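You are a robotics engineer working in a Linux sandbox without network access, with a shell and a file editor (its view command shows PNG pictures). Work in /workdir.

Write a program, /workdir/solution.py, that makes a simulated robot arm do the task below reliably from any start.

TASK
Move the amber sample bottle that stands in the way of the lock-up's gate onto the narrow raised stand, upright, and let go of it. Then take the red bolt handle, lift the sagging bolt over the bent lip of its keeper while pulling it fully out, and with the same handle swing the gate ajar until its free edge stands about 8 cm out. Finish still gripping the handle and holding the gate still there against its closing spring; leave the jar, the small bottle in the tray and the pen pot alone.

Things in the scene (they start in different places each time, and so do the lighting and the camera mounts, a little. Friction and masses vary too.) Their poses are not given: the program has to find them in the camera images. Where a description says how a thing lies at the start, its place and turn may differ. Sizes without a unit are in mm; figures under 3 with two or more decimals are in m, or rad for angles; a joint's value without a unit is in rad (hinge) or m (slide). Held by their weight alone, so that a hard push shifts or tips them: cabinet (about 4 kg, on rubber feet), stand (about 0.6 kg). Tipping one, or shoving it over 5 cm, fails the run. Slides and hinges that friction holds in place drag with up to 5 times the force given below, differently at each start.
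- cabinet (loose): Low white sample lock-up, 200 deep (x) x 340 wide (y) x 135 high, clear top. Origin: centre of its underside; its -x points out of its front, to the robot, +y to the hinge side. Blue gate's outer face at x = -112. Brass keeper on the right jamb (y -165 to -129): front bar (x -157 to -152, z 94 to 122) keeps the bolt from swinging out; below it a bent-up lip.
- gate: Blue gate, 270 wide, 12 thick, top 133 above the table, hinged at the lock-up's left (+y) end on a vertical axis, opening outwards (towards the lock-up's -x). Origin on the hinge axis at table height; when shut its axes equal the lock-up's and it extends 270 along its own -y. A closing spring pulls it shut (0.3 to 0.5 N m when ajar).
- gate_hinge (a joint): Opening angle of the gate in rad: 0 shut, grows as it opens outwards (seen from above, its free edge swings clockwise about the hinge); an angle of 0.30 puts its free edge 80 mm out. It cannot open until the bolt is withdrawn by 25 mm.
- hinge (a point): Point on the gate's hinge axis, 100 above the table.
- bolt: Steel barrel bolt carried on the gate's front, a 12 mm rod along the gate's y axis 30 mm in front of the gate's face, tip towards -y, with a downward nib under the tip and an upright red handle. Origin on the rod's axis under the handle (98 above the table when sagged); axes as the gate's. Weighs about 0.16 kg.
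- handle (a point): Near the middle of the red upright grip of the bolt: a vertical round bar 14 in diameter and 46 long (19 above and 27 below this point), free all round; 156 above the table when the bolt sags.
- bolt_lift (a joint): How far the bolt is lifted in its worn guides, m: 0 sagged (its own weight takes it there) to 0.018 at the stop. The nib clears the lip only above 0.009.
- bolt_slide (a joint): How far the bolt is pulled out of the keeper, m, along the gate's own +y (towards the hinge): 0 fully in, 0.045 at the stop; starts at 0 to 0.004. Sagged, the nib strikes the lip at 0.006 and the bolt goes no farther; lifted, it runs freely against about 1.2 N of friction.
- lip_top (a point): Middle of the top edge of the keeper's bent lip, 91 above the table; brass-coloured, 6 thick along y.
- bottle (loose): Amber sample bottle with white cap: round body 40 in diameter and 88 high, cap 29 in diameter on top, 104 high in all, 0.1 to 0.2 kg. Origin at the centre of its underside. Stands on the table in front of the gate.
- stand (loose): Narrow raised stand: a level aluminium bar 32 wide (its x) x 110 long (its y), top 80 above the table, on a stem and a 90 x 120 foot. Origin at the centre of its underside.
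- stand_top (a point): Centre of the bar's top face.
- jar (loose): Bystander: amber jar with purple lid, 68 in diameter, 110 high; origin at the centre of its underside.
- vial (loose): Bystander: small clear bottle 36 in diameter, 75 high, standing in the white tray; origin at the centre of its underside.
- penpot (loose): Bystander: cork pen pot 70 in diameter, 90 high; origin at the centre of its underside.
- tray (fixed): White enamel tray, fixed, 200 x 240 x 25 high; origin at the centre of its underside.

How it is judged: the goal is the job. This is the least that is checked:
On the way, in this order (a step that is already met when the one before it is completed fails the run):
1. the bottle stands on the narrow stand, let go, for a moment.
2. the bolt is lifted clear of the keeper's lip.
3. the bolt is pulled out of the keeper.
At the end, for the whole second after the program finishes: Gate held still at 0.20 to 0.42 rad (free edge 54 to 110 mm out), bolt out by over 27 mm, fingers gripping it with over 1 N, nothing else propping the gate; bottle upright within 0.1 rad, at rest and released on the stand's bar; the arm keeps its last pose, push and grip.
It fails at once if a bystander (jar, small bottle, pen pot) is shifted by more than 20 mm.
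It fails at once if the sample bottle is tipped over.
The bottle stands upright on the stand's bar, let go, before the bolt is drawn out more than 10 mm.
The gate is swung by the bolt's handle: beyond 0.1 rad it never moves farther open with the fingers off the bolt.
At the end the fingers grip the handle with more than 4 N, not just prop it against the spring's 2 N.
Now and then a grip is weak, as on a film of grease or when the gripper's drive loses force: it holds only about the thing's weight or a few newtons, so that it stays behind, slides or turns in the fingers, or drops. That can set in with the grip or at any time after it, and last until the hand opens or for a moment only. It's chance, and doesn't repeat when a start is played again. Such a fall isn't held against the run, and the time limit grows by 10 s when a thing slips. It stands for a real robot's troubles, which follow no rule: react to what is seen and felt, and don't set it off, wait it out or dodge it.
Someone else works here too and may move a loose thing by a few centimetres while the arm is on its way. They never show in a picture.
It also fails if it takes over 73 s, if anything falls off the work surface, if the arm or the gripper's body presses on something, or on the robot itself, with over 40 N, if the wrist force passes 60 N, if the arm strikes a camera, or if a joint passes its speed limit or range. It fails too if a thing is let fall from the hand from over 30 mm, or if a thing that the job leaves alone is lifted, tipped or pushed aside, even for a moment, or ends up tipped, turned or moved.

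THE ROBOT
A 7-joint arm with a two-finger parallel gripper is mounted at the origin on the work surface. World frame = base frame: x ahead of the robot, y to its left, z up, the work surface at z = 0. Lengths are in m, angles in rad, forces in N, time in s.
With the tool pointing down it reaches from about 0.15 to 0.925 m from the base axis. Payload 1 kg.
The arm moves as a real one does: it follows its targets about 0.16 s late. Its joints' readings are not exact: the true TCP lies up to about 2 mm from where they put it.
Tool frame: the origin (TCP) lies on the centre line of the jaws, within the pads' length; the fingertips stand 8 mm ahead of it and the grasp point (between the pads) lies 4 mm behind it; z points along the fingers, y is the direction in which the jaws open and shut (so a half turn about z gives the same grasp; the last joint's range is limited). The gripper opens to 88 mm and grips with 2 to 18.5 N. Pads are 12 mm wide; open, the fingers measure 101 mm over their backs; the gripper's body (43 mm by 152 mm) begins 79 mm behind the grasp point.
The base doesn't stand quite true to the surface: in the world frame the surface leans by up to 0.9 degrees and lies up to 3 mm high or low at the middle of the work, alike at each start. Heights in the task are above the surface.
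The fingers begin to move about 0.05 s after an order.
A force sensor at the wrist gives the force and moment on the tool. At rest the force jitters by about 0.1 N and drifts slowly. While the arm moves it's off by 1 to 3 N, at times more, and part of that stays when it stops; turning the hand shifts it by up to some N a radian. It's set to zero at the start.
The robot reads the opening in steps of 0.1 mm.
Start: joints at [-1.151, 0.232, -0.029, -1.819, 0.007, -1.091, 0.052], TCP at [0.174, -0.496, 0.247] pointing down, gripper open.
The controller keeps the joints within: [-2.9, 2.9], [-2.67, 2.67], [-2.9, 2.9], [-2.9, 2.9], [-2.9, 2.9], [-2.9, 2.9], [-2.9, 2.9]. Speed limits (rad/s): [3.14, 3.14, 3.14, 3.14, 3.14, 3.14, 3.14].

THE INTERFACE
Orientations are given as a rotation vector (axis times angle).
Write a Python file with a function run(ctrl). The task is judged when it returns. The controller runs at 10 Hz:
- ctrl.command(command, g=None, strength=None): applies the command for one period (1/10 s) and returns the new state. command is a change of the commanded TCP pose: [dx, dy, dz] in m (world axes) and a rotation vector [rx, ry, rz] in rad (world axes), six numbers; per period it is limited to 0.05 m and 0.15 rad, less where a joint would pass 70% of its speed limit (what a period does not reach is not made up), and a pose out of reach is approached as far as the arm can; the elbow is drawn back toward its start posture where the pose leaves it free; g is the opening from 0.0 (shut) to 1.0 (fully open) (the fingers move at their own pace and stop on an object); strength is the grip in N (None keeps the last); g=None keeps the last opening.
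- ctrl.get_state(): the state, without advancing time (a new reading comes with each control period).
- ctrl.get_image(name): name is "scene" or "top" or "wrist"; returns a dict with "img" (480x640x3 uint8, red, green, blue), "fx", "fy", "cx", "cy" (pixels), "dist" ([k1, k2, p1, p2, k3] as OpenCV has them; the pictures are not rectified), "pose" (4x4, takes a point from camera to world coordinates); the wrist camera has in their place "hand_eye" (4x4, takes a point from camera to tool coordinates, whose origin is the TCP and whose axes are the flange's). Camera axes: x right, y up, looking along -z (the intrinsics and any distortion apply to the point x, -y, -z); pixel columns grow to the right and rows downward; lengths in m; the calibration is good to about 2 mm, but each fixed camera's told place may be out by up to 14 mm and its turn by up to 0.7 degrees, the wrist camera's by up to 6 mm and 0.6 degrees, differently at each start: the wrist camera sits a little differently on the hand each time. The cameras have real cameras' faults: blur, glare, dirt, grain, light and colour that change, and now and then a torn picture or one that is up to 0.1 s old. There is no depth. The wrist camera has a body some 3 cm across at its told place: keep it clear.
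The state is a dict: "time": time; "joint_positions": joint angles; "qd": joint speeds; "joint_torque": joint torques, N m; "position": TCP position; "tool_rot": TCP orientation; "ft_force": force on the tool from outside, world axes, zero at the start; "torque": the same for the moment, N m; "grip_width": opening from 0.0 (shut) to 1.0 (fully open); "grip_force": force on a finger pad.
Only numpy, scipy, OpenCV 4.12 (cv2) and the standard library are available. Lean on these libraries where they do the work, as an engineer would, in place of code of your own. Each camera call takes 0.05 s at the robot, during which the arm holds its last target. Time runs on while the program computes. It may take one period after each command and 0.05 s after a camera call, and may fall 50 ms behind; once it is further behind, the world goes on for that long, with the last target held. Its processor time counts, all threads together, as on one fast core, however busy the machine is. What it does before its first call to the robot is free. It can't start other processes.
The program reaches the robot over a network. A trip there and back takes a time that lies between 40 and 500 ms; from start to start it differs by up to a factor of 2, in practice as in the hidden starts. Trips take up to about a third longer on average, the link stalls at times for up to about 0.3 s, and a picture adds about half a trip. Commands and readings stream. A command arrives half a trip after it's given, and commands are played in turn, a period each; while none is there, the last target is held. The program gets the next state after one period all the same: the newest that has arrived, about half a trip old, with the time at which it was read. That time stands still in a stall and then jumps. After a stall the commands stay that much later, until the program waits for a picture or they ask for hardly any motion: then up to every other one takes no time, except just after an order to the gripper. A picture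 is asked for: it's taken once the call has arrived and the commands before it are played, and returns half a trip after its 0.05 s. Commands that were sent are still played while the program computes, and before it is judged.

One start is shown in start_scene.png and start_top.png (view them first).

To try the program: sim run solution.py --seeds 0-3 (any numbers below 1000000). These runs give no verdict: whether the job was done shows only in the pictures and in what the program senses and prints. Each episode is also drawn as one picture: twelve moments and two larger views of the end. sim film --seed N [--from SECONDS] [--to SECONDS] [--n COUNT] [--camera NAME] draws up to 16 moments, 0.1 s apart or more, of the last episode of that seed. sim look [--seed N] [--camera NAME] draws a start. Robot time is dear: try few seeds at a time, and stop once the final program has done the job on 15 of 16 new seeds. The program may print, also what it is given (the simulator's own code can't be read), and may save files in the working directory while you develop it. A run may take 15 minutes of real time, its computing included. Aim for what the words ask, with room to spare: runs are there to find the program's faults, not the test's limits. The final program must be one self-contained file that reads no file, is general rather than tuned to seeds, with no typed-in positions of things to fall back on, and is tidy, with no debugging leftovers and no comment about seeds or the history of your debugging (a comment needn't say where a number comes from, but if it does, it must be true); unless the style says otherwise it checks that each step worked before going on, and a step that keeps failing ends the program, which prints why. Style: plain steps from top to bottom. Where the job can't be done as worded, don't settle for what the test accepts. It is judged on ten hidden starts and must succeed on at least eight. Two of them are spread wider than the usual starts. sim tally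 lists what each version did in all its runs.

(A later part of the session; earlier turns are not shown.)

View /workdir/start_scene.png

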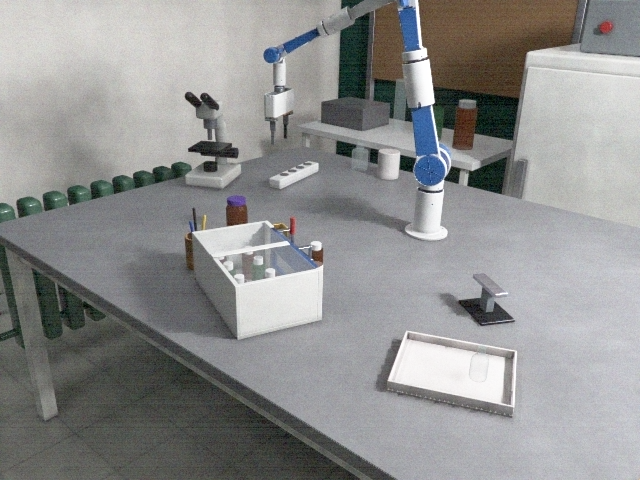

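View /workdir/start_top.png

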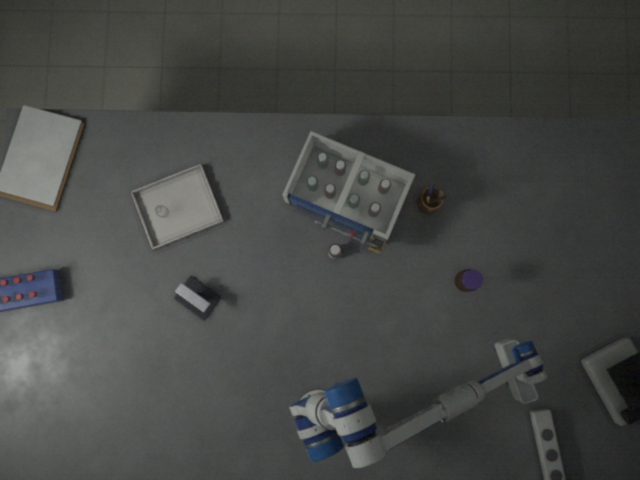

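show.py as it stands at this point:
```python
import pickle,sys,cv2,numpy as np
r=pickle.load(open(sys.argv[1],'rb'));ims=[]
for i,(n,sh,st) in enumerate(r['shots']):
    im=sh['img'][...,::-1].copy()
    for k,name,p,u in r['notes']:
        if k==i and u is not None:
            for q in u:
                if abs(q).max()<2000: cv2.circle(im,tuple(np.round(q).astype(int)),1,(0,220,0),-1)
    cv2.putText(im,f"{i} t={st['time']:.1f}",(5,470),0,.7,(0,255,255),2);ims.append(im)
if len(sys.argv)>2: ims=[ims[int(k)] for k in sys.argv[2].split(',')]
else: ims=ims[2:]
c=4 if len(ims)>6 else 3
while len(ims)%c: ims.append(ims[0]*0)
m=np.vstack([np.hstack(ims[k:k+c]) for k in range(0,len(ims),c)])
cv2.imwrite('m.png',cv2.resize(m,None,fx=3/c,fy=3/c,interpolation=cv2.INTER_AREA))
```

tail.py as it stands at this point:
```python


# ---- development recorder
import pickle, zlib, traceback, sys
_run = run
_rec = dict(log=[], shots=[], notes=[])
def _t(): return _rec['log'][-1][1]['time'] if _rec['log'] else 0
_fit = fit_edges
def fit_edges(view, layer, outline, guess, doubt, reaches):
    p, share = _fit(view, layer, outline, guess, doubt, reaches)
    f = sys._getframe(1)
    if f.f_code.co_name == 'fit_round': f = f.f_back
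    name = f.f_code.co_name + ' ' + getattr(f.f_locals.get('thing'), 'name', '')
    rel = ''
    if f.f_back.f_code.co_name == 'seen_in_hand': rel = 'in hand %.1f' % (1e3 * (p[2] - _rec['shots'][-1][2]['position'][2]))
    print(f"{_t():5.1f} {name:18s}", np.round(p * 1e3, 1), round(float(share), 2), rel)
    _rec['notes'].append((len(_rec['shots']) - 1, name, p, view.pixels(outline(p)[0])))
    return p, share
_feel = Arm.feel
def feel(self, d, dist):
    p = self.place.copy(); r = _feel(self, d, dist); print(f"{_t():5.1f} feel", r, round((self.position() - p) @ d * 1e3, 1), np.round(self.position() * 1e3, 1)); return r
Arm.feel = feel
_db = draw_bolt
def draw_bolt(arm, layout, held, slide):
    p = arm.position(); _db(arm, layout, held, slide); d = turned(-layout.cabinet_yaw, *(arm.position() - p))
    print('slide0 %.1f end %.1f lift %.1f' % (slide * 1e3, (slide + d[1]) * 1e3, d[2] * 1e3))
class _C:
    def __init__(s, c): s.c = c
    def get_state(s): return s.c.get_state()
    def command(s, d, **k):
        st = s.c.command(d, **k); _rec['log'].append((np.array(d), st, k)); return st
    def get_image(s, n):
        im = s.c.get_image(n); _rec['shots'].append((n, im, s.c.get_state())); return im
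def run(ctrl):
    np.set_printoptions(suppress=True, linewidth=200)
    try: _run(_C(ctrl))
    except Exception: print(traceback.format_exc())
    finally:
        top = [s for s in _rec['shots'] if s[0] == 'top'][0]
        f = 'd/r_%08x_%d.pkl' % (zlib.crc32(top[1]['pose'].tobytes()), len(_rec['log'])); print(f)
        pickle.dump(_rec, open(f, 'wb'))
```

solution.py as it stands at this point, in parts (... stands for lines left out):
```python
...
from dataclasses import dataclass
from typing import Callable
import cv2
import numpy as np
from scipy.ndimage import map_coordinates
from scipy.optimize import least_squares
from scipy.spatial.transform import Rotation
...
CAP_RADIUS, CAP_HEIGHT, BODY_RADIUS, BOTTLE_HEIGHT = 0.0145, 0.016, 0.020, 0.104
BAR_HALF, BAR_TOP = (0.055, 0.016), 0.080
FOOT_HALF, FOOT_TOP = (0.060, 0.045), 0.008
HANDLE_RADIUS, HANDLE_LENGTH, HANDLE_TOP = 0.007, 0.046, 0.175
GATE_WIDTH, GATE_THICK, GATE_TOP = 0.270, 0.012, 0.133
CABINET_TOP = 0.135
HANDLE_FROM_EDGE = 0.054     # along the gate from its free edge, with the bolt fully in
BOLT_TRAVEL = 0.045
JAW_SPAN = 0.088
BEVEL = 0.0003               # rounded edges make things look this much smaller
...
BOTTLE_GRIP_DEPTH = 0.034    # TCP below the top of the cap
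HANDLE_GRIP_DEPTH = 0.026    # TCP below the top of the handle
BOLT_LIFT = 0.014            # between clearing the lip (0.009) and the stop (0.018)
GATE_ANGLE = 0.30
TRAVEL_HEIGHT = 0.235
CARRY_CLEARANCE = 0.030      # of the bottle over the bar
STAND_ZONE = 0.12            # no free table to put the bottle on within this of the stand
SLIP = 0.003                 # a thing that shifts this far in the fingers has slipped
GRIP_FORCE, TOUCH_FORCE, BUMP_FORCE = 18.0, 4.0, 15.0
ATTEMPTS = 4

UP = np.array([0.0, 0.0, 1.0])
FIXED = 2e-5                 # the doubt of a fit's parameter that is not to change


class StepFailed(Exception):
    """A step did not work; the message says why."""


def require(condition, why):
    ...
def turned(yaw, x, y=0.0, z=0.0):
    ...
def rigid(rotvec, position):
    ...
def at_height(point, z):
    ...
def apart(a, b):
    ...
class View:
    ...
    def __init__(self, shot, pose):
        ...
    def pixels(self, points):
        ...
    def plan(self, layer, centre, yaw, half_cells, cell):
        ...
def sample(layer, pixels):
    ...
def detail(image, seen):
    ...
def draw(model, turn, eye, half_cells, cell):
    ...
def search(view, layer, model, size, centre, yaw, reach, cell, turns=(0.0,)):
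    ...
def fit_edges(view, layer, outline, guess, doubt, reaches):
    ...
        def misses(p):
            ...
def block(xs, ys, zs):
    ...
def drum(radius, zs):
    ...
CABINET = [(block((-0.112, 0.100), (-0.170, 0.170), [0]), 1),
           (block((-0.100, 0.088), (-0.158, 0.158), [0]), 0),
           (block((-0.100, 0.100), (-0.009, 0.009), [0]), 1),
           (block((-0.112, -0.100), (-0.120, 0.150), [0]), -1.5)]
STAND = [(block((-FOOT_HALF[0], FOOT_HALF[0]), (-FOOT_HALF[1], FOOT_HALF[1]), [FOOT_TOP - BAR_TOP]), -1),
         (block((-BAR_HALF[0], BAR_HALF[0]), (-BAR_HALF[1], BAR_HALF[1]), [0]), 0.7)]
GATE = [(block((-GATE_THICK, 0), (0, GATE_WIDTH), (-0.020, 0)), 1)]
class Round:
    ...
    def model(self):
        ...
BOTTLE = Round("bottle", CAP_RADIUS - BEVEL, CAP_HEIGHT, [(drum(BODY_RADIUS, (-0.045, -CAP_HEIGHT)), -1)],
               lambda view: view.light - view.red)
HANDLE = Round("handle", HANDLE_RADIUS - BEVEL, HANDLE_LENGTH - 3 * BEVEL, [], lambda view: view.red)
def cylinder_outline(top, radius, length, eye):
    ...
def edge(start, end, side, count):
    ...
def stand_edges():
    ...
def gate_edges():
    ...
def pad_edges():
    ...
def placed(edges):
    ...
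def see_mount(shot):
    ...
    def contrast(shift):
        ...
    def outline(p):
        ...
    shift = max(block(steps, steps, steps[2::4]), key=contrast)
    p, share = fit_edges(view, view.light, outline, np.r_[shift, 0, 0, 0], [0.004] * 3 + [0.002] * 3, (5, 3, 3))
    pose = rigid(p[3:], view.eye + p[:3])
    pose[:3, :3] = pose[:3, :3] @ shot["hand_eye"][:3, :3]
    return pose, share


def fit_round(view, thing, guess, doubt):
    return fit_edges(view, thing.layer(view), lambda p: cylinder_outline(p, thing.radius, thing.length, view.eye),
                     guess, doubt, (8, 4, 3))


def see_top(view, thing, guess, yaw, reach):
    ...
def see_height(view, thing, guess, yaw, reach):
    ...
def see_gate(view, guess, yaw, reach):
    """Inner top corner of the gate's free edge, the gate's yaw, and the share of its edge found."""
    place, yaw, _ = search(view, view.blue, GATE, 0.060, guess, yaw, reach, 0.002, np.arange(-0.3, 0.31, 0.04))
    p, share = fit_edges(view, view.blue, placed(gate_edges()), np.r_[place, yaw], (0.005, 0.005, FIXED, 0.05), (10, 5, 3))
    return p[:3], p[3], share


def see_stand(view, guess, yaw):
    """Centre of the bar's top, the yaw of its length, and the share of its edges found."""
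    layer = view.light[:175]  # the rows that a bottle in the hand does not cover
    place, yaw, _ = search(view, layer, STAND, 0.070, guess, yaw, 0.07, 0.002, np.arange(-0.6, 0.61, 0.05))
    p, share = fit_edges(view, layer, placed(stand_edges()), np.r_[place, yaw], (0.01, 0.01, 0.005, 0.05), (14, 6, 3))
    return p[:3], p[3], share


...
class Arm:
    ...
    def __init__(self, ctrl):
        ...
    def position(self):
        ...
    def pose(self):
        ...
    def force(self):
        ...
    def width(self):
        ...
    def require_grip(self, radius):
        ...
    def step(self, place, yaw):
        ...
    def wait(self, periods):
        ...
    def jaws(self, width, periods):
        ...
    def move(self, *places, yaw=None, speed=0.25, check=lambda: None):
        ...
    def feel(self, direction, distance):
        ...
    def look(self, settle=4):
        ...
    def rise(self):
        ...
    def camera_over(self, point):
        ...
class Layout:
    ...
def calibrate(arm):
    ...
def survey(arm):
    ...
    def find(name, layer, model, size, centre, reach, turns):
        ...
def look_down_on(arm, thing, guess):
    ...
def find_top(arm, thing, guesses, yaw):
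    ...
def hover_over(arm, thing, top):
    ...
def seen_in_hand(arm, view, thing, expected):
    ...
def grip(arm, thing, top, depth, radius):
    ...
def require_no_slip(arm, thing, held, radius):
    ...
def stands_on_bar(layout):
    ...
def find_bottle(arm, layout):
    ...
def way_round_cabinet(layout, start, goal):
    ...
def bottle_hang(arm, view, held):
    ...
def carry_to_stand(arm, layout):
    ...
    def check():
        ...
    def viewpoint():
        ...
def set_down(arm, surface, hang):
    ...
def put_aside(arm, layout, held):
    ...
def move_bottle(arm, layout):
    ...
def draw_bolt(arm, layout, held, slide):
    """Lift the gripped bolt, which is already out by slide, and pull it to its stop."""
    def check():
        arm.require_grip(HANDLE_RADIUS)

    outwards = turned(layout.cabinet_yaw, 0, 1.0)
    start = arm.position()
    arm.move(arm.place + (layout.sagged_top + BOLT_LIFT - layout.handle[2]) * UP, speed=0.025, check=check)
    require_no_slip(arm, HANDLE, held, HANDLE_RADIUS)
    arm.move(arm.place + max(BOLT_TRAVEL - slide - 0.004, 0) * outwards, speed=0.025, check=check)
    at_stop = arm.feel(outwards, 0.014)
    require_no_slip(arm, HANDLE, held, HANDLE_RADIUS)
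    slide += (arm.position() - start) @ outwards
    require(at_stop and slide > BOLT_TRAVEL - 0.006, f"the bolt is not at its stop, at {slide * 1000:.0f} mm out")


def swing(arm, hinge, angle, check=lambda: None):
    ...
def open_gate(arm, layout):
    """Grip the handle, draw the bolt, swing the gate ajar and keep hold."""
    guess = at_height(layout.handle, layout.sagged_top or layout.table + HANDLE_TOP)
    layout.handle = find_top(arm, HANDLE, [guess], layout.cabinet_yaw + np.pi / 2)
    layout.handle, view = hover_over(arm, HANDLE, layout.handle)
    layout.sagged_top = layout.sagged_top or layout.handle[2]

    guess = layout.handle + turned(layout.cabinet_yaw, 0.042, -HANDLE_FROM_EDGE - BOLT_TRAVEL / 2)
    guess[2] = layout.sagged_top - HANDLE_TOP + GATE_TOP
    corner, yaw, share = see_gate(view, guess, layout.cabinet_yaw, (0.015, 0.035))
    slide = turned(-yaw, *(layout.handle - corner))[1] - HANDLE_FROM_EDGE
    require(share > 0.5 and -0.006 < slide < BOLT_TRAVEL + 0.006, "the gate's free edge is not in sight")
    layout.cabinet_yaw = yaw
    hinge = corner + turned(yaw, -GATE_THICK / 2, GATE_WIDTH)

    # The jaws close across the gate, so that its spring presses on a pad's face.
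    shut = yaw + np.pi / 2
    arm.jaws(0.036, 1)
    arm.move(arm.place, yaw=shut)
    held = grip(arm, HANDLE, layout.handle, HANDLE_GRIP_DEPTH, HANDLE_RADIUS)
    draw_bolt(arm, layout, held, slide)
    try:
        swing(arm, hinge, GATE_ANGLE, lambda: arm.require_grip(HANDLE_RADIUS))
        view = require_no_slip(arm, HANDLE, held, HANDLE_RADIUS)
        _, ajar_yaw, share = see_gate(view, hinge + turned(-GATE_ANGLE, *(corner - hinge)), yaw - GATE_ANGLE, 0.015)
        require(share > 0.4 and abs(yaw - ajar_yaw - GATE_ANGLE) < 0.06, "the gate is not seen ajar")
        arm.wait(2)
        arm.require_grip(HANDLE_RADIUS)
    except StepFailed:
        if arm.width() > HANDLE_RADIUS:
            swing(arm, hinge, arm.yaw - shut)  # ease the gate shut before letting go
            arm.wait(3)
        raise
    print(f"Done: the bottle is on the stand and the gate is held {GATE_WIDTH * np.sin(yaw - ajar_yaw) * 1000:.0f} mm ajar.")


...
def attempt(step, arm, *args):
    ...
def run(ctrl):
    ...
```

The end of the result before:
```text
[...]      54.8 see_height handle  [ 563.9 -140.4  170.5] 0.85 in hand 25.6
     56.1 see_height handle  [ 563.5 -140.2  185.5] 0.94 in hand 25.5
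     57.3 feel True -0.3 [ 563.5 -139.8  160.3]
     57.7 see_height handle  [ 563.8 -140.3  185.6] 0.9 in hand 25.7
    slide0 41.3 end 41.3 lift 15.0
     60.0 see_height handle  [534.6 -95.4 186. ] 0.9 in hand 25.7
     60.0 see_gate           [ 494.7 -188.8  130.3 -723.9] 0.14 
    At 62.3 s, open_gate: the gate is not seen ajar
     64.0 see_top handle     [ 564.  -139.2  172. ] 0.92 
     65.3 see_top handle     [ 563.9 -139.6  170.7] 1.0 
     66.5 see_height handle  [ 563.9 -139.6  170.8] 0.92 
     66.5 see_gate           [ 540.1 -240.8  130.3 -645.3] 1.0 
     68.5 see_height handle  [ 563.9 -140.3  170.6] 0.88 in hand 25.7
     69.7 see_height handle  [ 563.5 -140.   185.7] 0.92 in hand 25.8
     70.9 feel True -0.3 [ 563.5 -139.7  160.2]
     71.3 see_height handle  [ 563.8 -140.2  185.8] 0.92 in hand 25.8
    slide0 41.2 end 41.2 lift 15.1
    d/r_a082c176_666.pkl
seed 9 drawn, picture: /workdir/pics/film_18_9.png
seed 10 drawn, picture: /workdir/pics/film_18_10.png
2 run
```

```bash
cd /workdir; python3 show.py d/r_a082c176_666.pkl 3,4,5,7,9,11,12,14,15; cp m.png m2.png; python3 show.py d/r_2a01a364_301.pkl
```

View /workdir/m2.png

View /workdir/m.png

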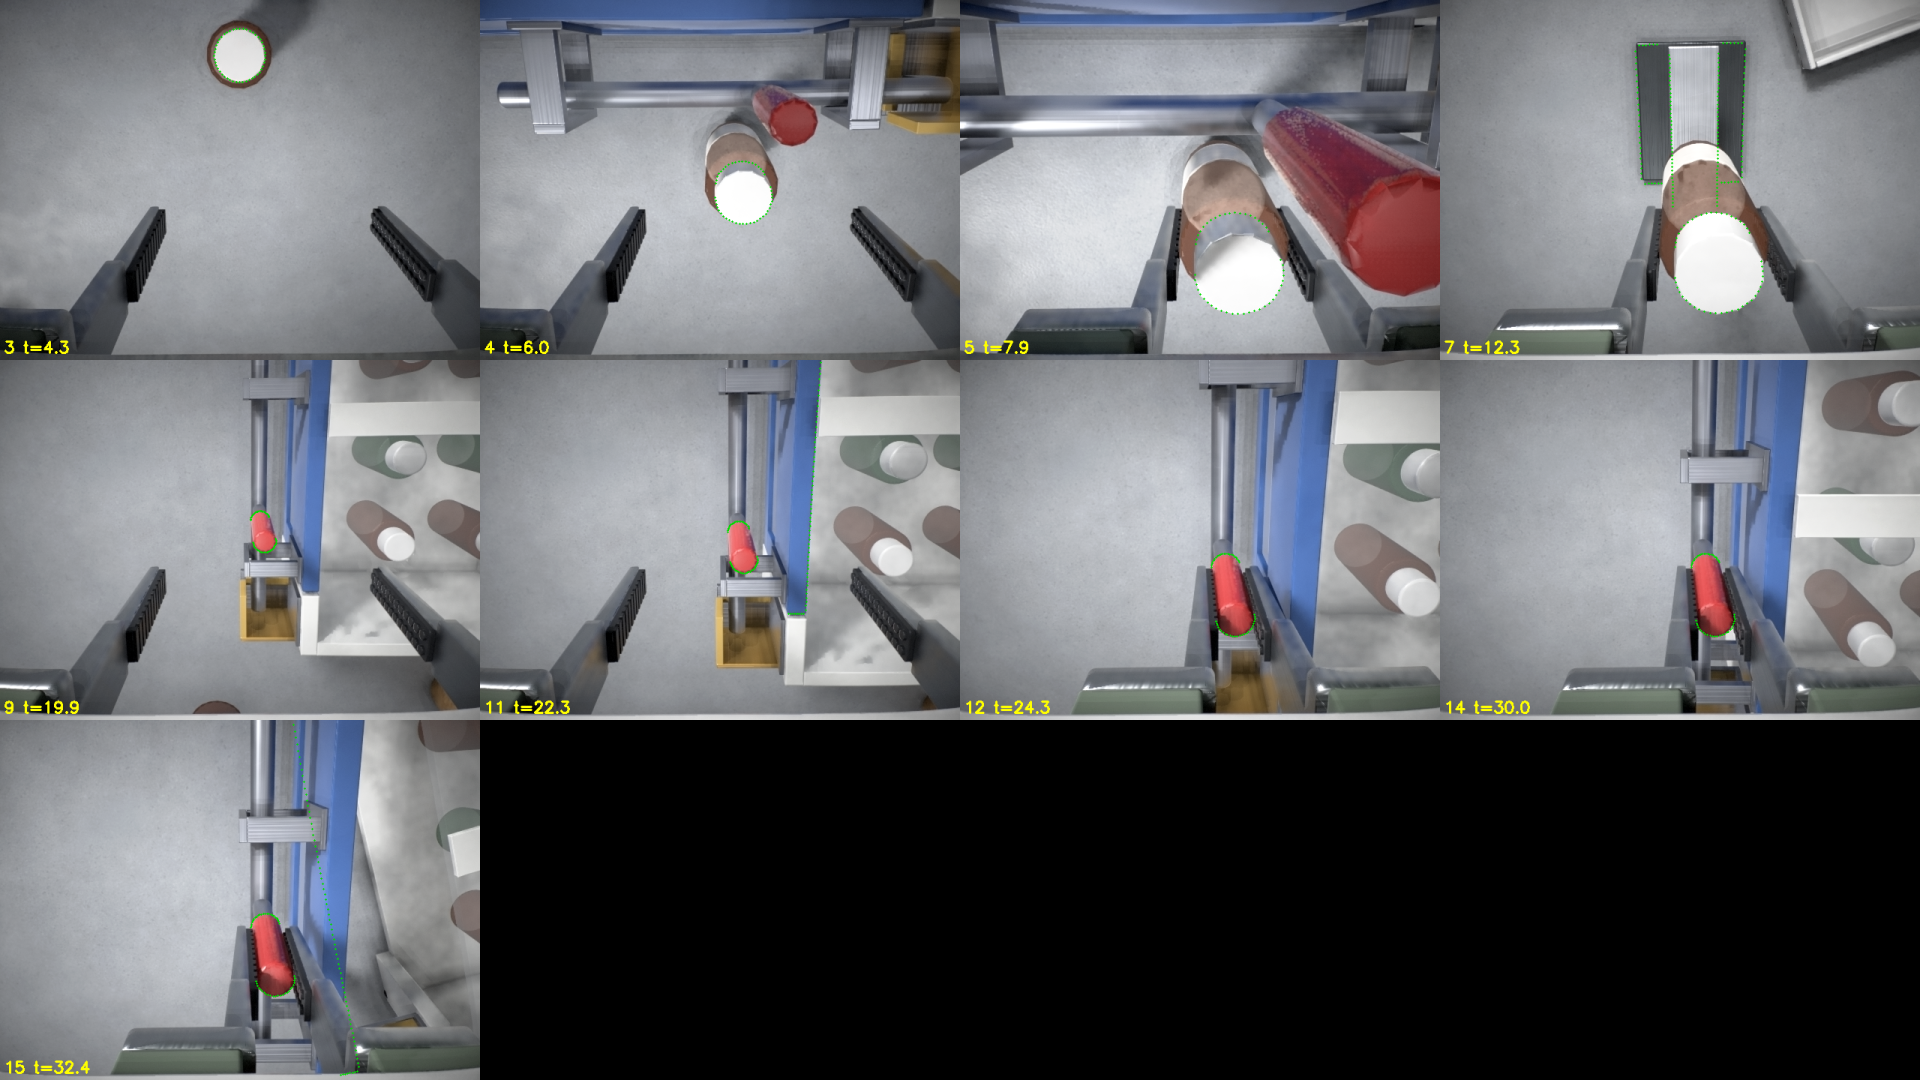

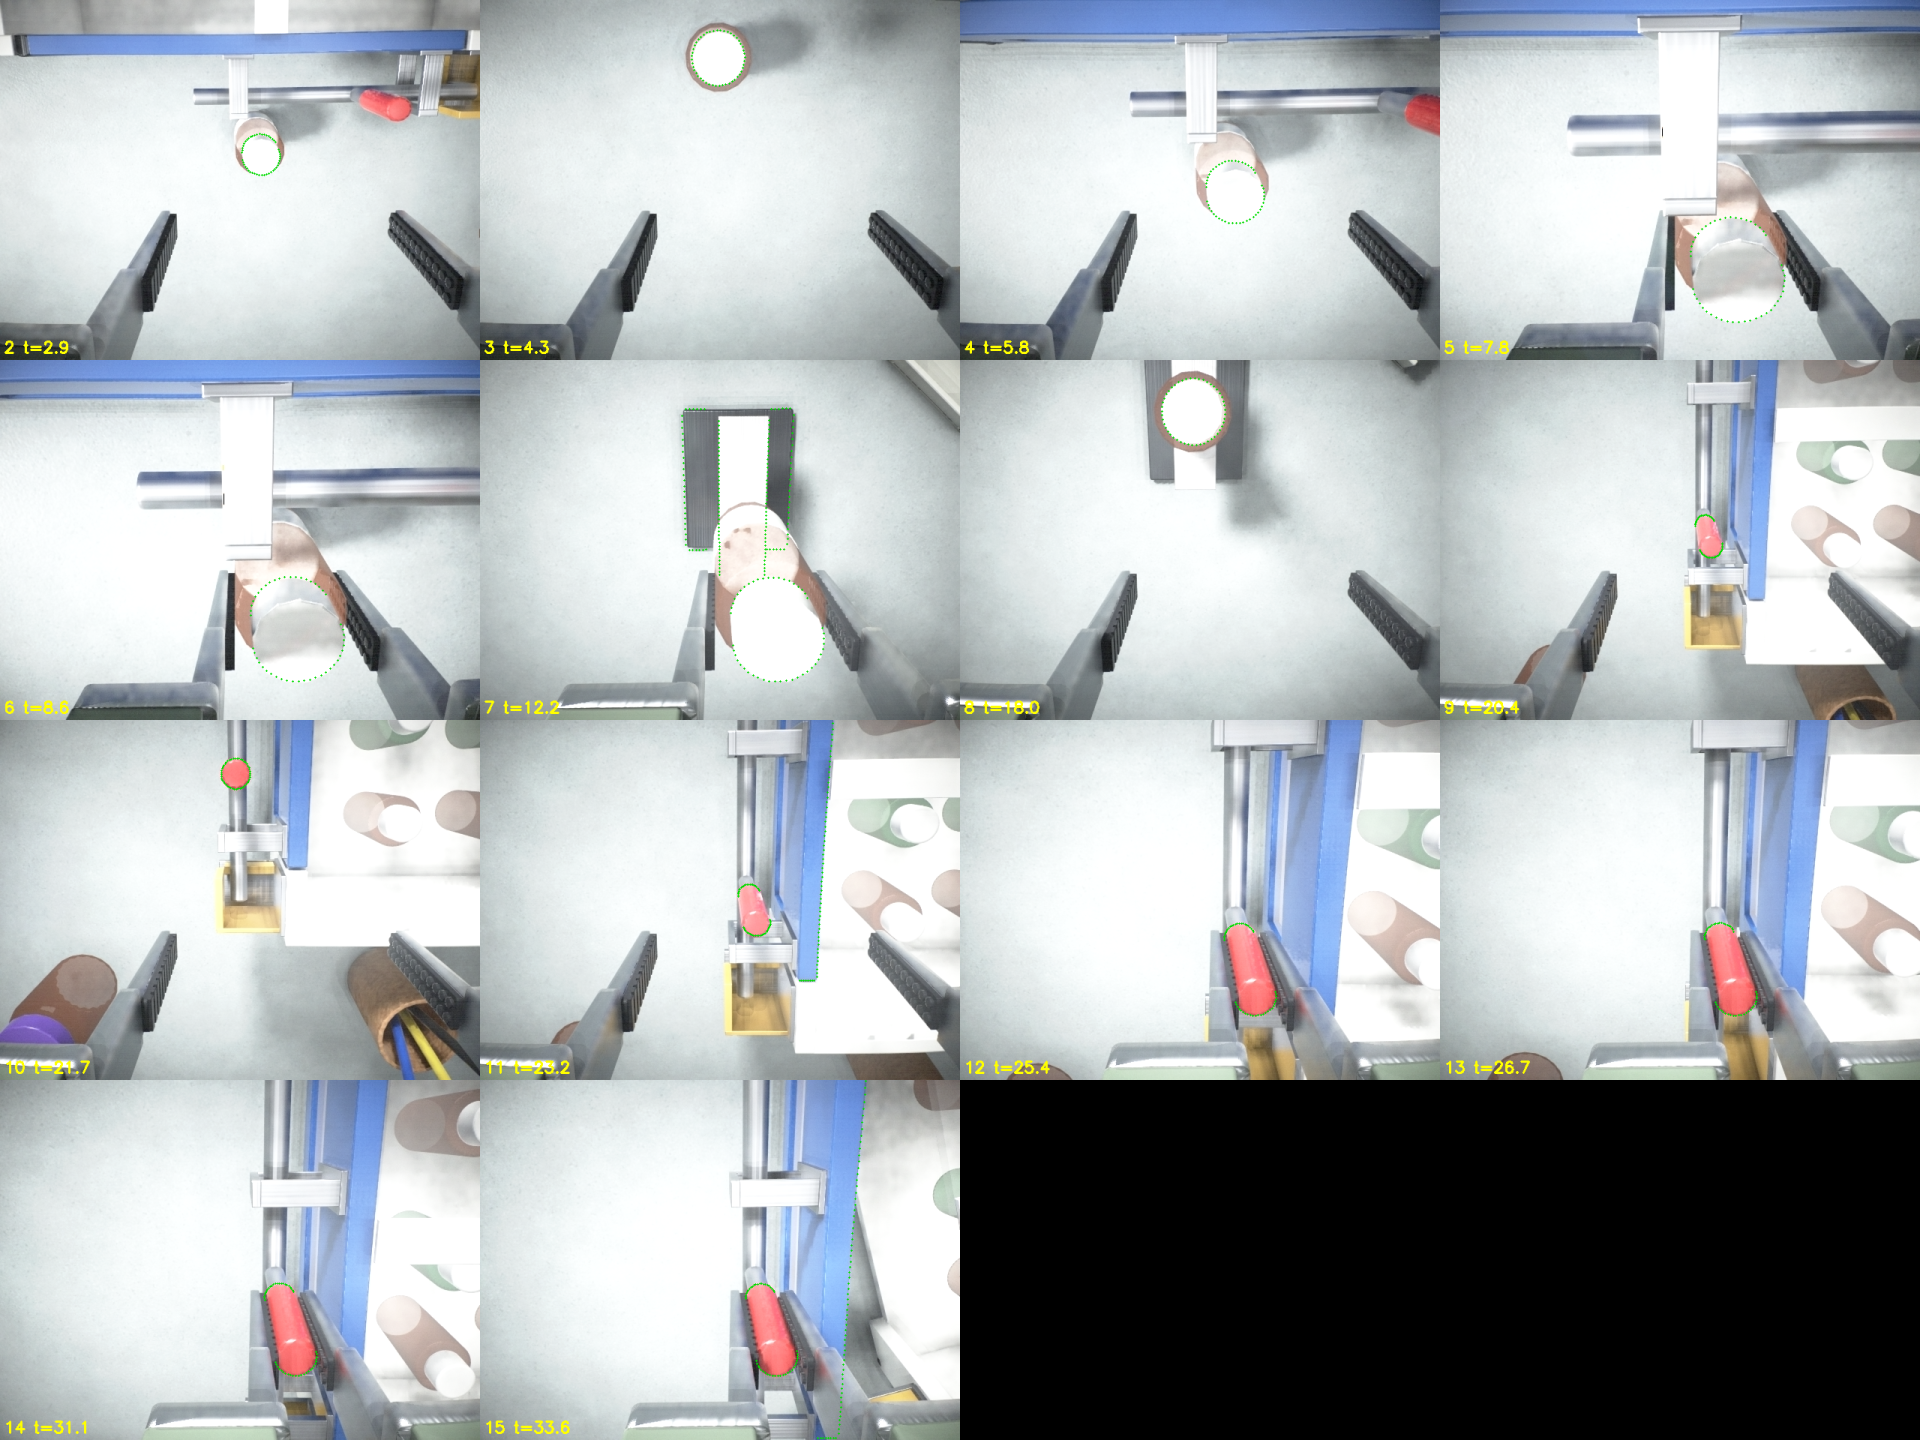

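```bash
cd /workdir; python3 - <<'E'
s=open('solution.py').read()
a=s.index('def fit_round(');b=s.index('def see_stand(')
s=s[:a]+'''def fit_round(view, thing, guess, yaw, doubt):
    """Fit the thing's silhouette; doubt is along, across and above the direction yaw."""
    def outline(p):
        return cylinder_outline(guess + turned(yaw, *p), thing.radius, thing.length, view.eye)

    p, share = fit_edges(view, thing.layer(view), outline, np.zeros(3), doubt, (8, 4, 3))
    return guess + turned(yaw, *p), share


def see_top(view, thing, guess, yaw, reach):
    """Centre of a round thing's top, near guess and about as high: (place, share found)."""
    place, _, _ = search(view, thing.layer(view), thing.model, 0.028, guess, yaw, reach, 0.001)
    return fit_round(view, thing, place, yaw, (0.004, 0.004, 0.0005))


def see_height(view, thing, guess, yaw, reach):
    """A round thing's top that lies on the vertical through guess, seen at a slant: (place, share found)."""
    place, _, _ = search(view, thing.layer(view), thing.model, 0.028, guess, yaw, reach, 0.001)
    on_axis = view.eye + (place - view.eye) * apart(guess, view.eye) / max(apart(place, view.eye), 0.01)
    return fit_round(view, thing, at_height(guess, on_axis[2]), yaw, (FIXED, 0.001, 0.004))


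def fit_gate(view, layer, guess, yaw):
    p, share = fit_edges(view, layer, placed(gate_edges()), np.r_[guess, yaw], (0.005, 0.005, FIXED, 0.05), (16, 6, 3))
    return p[:3], p[3], share


def see_gate(view, guess, yaw):
    """Inner top corner of the gate's free edge, the gate's yaw, and the share of its edge found."""
    place, yaw, _ = search(view, view.blue, GATE, 0.060, guess, yaw, (0.015, 0.035), 0.002, np.arange(-0.3, 0.31, 0.04))
    return fit_gate(view, view.blue, place, yaw)


'''+s[b:]
s=s.replace("    layer = view.light[:175]  # the rows that a bottle in the hand does not cover\n","    layer = view.light[:ROWS_ABOVE_BOTTLE]\n")
s=s.replace("ATTEMPTS = 4\n","ATTEMPTS = 4\n\n# Rows of a wrist picture that a held bottle, or the fingers, leave free.\nROWS_ABOVE_BOTTLE, ROWS_ABOVE_FINGERS = 175, 250\n")
s=s.replace("see_gate(view, guess, layout.cabinet_yaw, (0.015, 0.035))","see_gate(view, guess, layout.cabinet_yaw)")
s=s.replace("""        _, ajar_yaw, share = see_gate(view, hinge + turned(-GATE_ANGLE, *(corner - hinge)), yaw - GATE_ANGLE, 0.015)
""","""        swung_corner = hinge + turned(-GATE_ANGLE, *(corner - hinge))
        _, ajar_yaw, share = fit_gate(view, view.blue[:ROWS_ABOVE_FINGERS], swung_corner, yaw - GATE_ANGLE)
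""")
s=s.replace("slide > BOLT_TRAVEL - 0.006, f","slide > BOLT_TRAVEL - 0.008, f")
open('solution.py','w').write(s)
t=open('tail.py').read()
t=t.replace("    if f.f_code.co_name == 'fit_round': f = f.f_back\n","    q = p\n    if f.f_code.co_name == 'fit_round': q = f.f_locals['guess'] + turned(f.f_locals['yaw'], *p); f = f.f_back\n").replace("(1e3 * (p[2]","(1e3 * (q[2]").replace("np.round(p * 1e3, 1), round(float","np.round(q * 1e3, 1), round(float").replace("name, p, view","name, q, view")
open('tail.py','w').write(t)
E
cat > off.py <<'E'
import pickle,glob,sys,numpy as np,solution as S
from solution import *
np.set_printoptions(precision=1,suppress=True,linewidth=220)
L={'l-r':lambda v:v.light-v.red,'l-2r':lambda v:v.light-2*v.red,'l-4r':lambda v:v.light-4*v.red}
for f in sorted(glob.glob('d/r_*.pkl')):
    r=pickle.load(open(f,'rb'));H,_=see_mount(r['shots'][0][1]);print(f);xy=None;g0=None
    for k,name,p,u in r['notes']:
        n,sh,st=r['shots'][k]
        if st['time']>36 or not name.startswith('see_') or 'mount' in name: continue
        T=rigid(st['tool_rot'],st['position']);v=View(sh,T@H);yaw=np.arctan2(T[1,0],T[0,0]);out=[]
        if 'stand' in name: continue
        if 'gate' in name:
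            if g0 is None: g0=see_gate(v,np.r_[p[:2],hz-.042],p[3]);print('gate',g0,turned(-g0[1],*(xy-g0[0]))*1e3)
            else:
                h=g0[0]+turned(g0[1],-.006,.27);c,y,q=fit_gate(v,v.blue[:250],h+turned(-.3,*(g0[0]-h)),g0[1]-.3);print('ajar',g0[1]-y,q)
            continue
        th=BOTTLE if 'bottle' in name else HANDLE
        for ln,l in (L.items() if th is BOTTLE else [('',HANDLE.layer)]):
            th.layer=l
            if 'see_top' in name: q,s=see_top(v,th,p+[.01,-.02,0],yaw,.08);xy=q
            else:
                g=at_height(st['position'] if st['grip_force']>1 else xy,p[2]+.003);q,s=see_height(v,th,g,yaw,(.025,.008))
                if st['grip_force']<1: hz=q[2]
            out.append(f"{q*1e3} {s:.2f}")
        print(f"{st['time']:5.1f} {name:18s}",' | '.join(out))
r=pickle.load(open('d/r_8c263885_647.pkl','rb'))
print([(s['time'],s['position']*1e3) for d,s,k in r['log'] if 10.6<s['time']<11.2])
E
python3 off.py
```

```text
d/r_0cf876f8.pkl
d/r_2a01a364_301.pkl
  2.9 see_top bottle     [ 502.1 -101.5  103.9] 0.60 | [ 501.4 -101.3  103.8] 0.52 | [ 501.5 -101.4  103.9] 0.56
  4.3 see_top bottle     [ 500.3 -101.8  107.5] 0.60 | [ 500.2 -101.9  106.9] 0.67 | [ 500.2 -101.9  106.9] 0.67
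  5.8 see_height bottle  [ 500.2 -102.4   99.6] 0.44 | [ 500.2 -102.3   99.6] 0.48 | [ 500.2 -102.1  100.9] 0.42
  7.8 see_height bottle  [ 500.6 -102.    99.4] 0.52 | [ 500.6 -102.    99.7] 0.29 | [ 500.6 -101.7  100.8] 0.27
  8.6 see_height bottle  [ 501.  -102.1  109.7] 0.31 | [ 501.  -102.   110.3] 0.29 | [ 501.  -101.8  111.2] 0.35
 12.2 see_height bottle  [353.7 351.1 213.7] 0.96 | [353.6 351.2 213.9] 0.62 | [353.6 351.1 214. ] 0.46
 18.0 see_top bottle     [360.6 364.4 186. ] 1.00 | [360.6 364.4 186. ] 1.00 | [360.6 364.4 186.1] 1.00
 20.4 see_top handle     [ 545.1 -172.9  170.3] 1.00
 21.7 see_top handle     [ 545.2 -172.3  169.9] 0.98
 23.2 see_height handle  [ 544.3 -172.3  171.7] 0.94
gate (array([ 0.6, -0.2,  0.1]), np.float64(-0.029586606532841776), np.float64(0.9838709677419355)) [-41.3  55.3  40.2]
 25.4 see_height handle  [ 545.1 -172.6  171.1] 0.62
 26.7 see_height handle  [ 544.7 -172.6  185.2] 0.58
 31.1 see_height handle  [ 545.7 -130.3  185.6] 0.62
 33.6 see_height handle  [ 497.7 -111.3  185.6] 0.65
ajar 0.291757506548988 0.9886363636363636
d/r_8c263885_647.pkl
  3.3 see_top bottle     [469.   13.8 101.5] 0.92 | [469.   13.8 101.5] 0.92 | [469.   13.8 101.6] 0.94
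  4.7 see_top bottle     [467.4  13.3 100.1] 1.00 | [467.4  13.3 100.2] 1.00 | [467.4  13.3 100.4] 1.00
  6.2 see_height bottle  [467.4  13.1  98.7] 0.94 | [467.4  13.1  98.7] 0.96 | [467.4  13.   98.6] 1.00
  8.2 see_height bottle  [468.1  13.7  99.9] 0.48 | [468.1  13.7  99.8] 0.46 | [468.1  13.6 100.4] 0.48
  9.1 see_height bottle  [468.4  13.7 110.3] 0.44 | [468.4  13.7 110.3] 0.48 | [468.4  13.6 110.7] 0.46
 12.9 see_height bottle  [438.1 275.2 214.9] 0.83 | [438.1 275.2 214.9] 0.85 | [438.1 275.2 214.8] 0.92
 18.4 see_top bottle     [448.  292.4 179.9] 1.00 | [448.  292.4 180. ] 1.00 | [448.  292.4 180.1] 1.00
 20.4 see_top handle     [518.  -53.1 169.4] 0.88
 21.7 see_top handle     [517.4 -52.6 169.3] 1.00
 23.0 see_height handle  [517.1 -52.6 171.5] 0.71
gate (array([ 0.6, -0.1,  0.1]), np.float64(0.031090281115827994), np.float64(1.0)) [-42.   56.   39.8]
 25.1 see_height handle  [517.4 -53.  171. ] 0.38
 26.4 see_height handle  [517.  -53.  184.9] 0.33
 30.1 see_height handle  [515.5 -11.7 185.4] 0.38
 32.5 see_height handle  [466.2   4.8 185.4] 0.60
ajar 0.29778815978987 0.9886363636363636
d/r_a082c176_666.pkl
  3.0 see_top bottle     [ 502.4 -138.4  101. ] 0.83 | [ 502.5 -138.5  101.1] 0.94 | [ 502.6 -138.6  101.2] 1.00
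  4.3 see_top bottle     [ 501.3 -138.9  101.7] 0.98 | [ 501.2 -138.8  102.9] 0.88 | [ 501.3 -138.8  104.4] 0.90
  6.0 see_height bottle  [ 501.3 -138.8   98.7] 0.98 | [ 501.3 -138.8   98.7] 0.98 | [ 501.3 -138.8   98.8] 0.94
  7.9 see_height bottle  [ 501.1 -139.    98.6] 0.90 | [ 501.1 -139.    98.6] 0.94 | [ 501.1 -139.    98.6] 0.92
  8.8 see_height bottle  [ 501.5 -139.1  108.9] 0.90 | [ 501.5 -139.1  108.8] 0.94 | [ 501.5 -139.1  108.8] 0.94
 12.3 see_height bottle  [435.2 285.4 213.9] 0.94 | [435.2 285.4 213.9] 0.92 | [435.2 285.4 213.9] 0.92
 17.7 see_top bottle     [436.1 304.9 180.7] 0.94 | [436.3 304.8 182.9] 0.79 | [436.7 304.5 186.8] 0.88
 19.9 see_top handle     [ 537.2 -176.1  169.9] 0.96
 21.1 see_top handle     [ 537.3 -175.7  169.2] 1.00
 22.3 see_height handle  [ 537.  -175.4  172.1] 0.88
gate (array([ 0.5, -0.2,  0.1]), np.float64(-0.6412835403681836), np.float64(1.0)) [-41.8  52.6  39.1]
 24.3 see_height handle  [ 537.4 -176.   171.1] 0.85
 25.4 see_height handle  [ 537.1 -175.9  185.3] 0.85
 30.0 see_height handle  [ 564.1 -139.8  185.4] 0.71
 32.4 see_height handle  [535.5 -96.3 186. ] 0.81
ajar 0.2953891060554985 1.0
[(10.6167, array([443.9, 144.3, 181.8])), (10.7083, array([443.5, 169.8, 181.9])), (10.8167, array([442.9, 197.8, 181.9])), (10.9083, array([442.6, 219.2, 181.9])), (11.0167, array([445.3, 241.1, 181.6])), (11.1083, array([448.7, 256.3, 181.1]))]
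```

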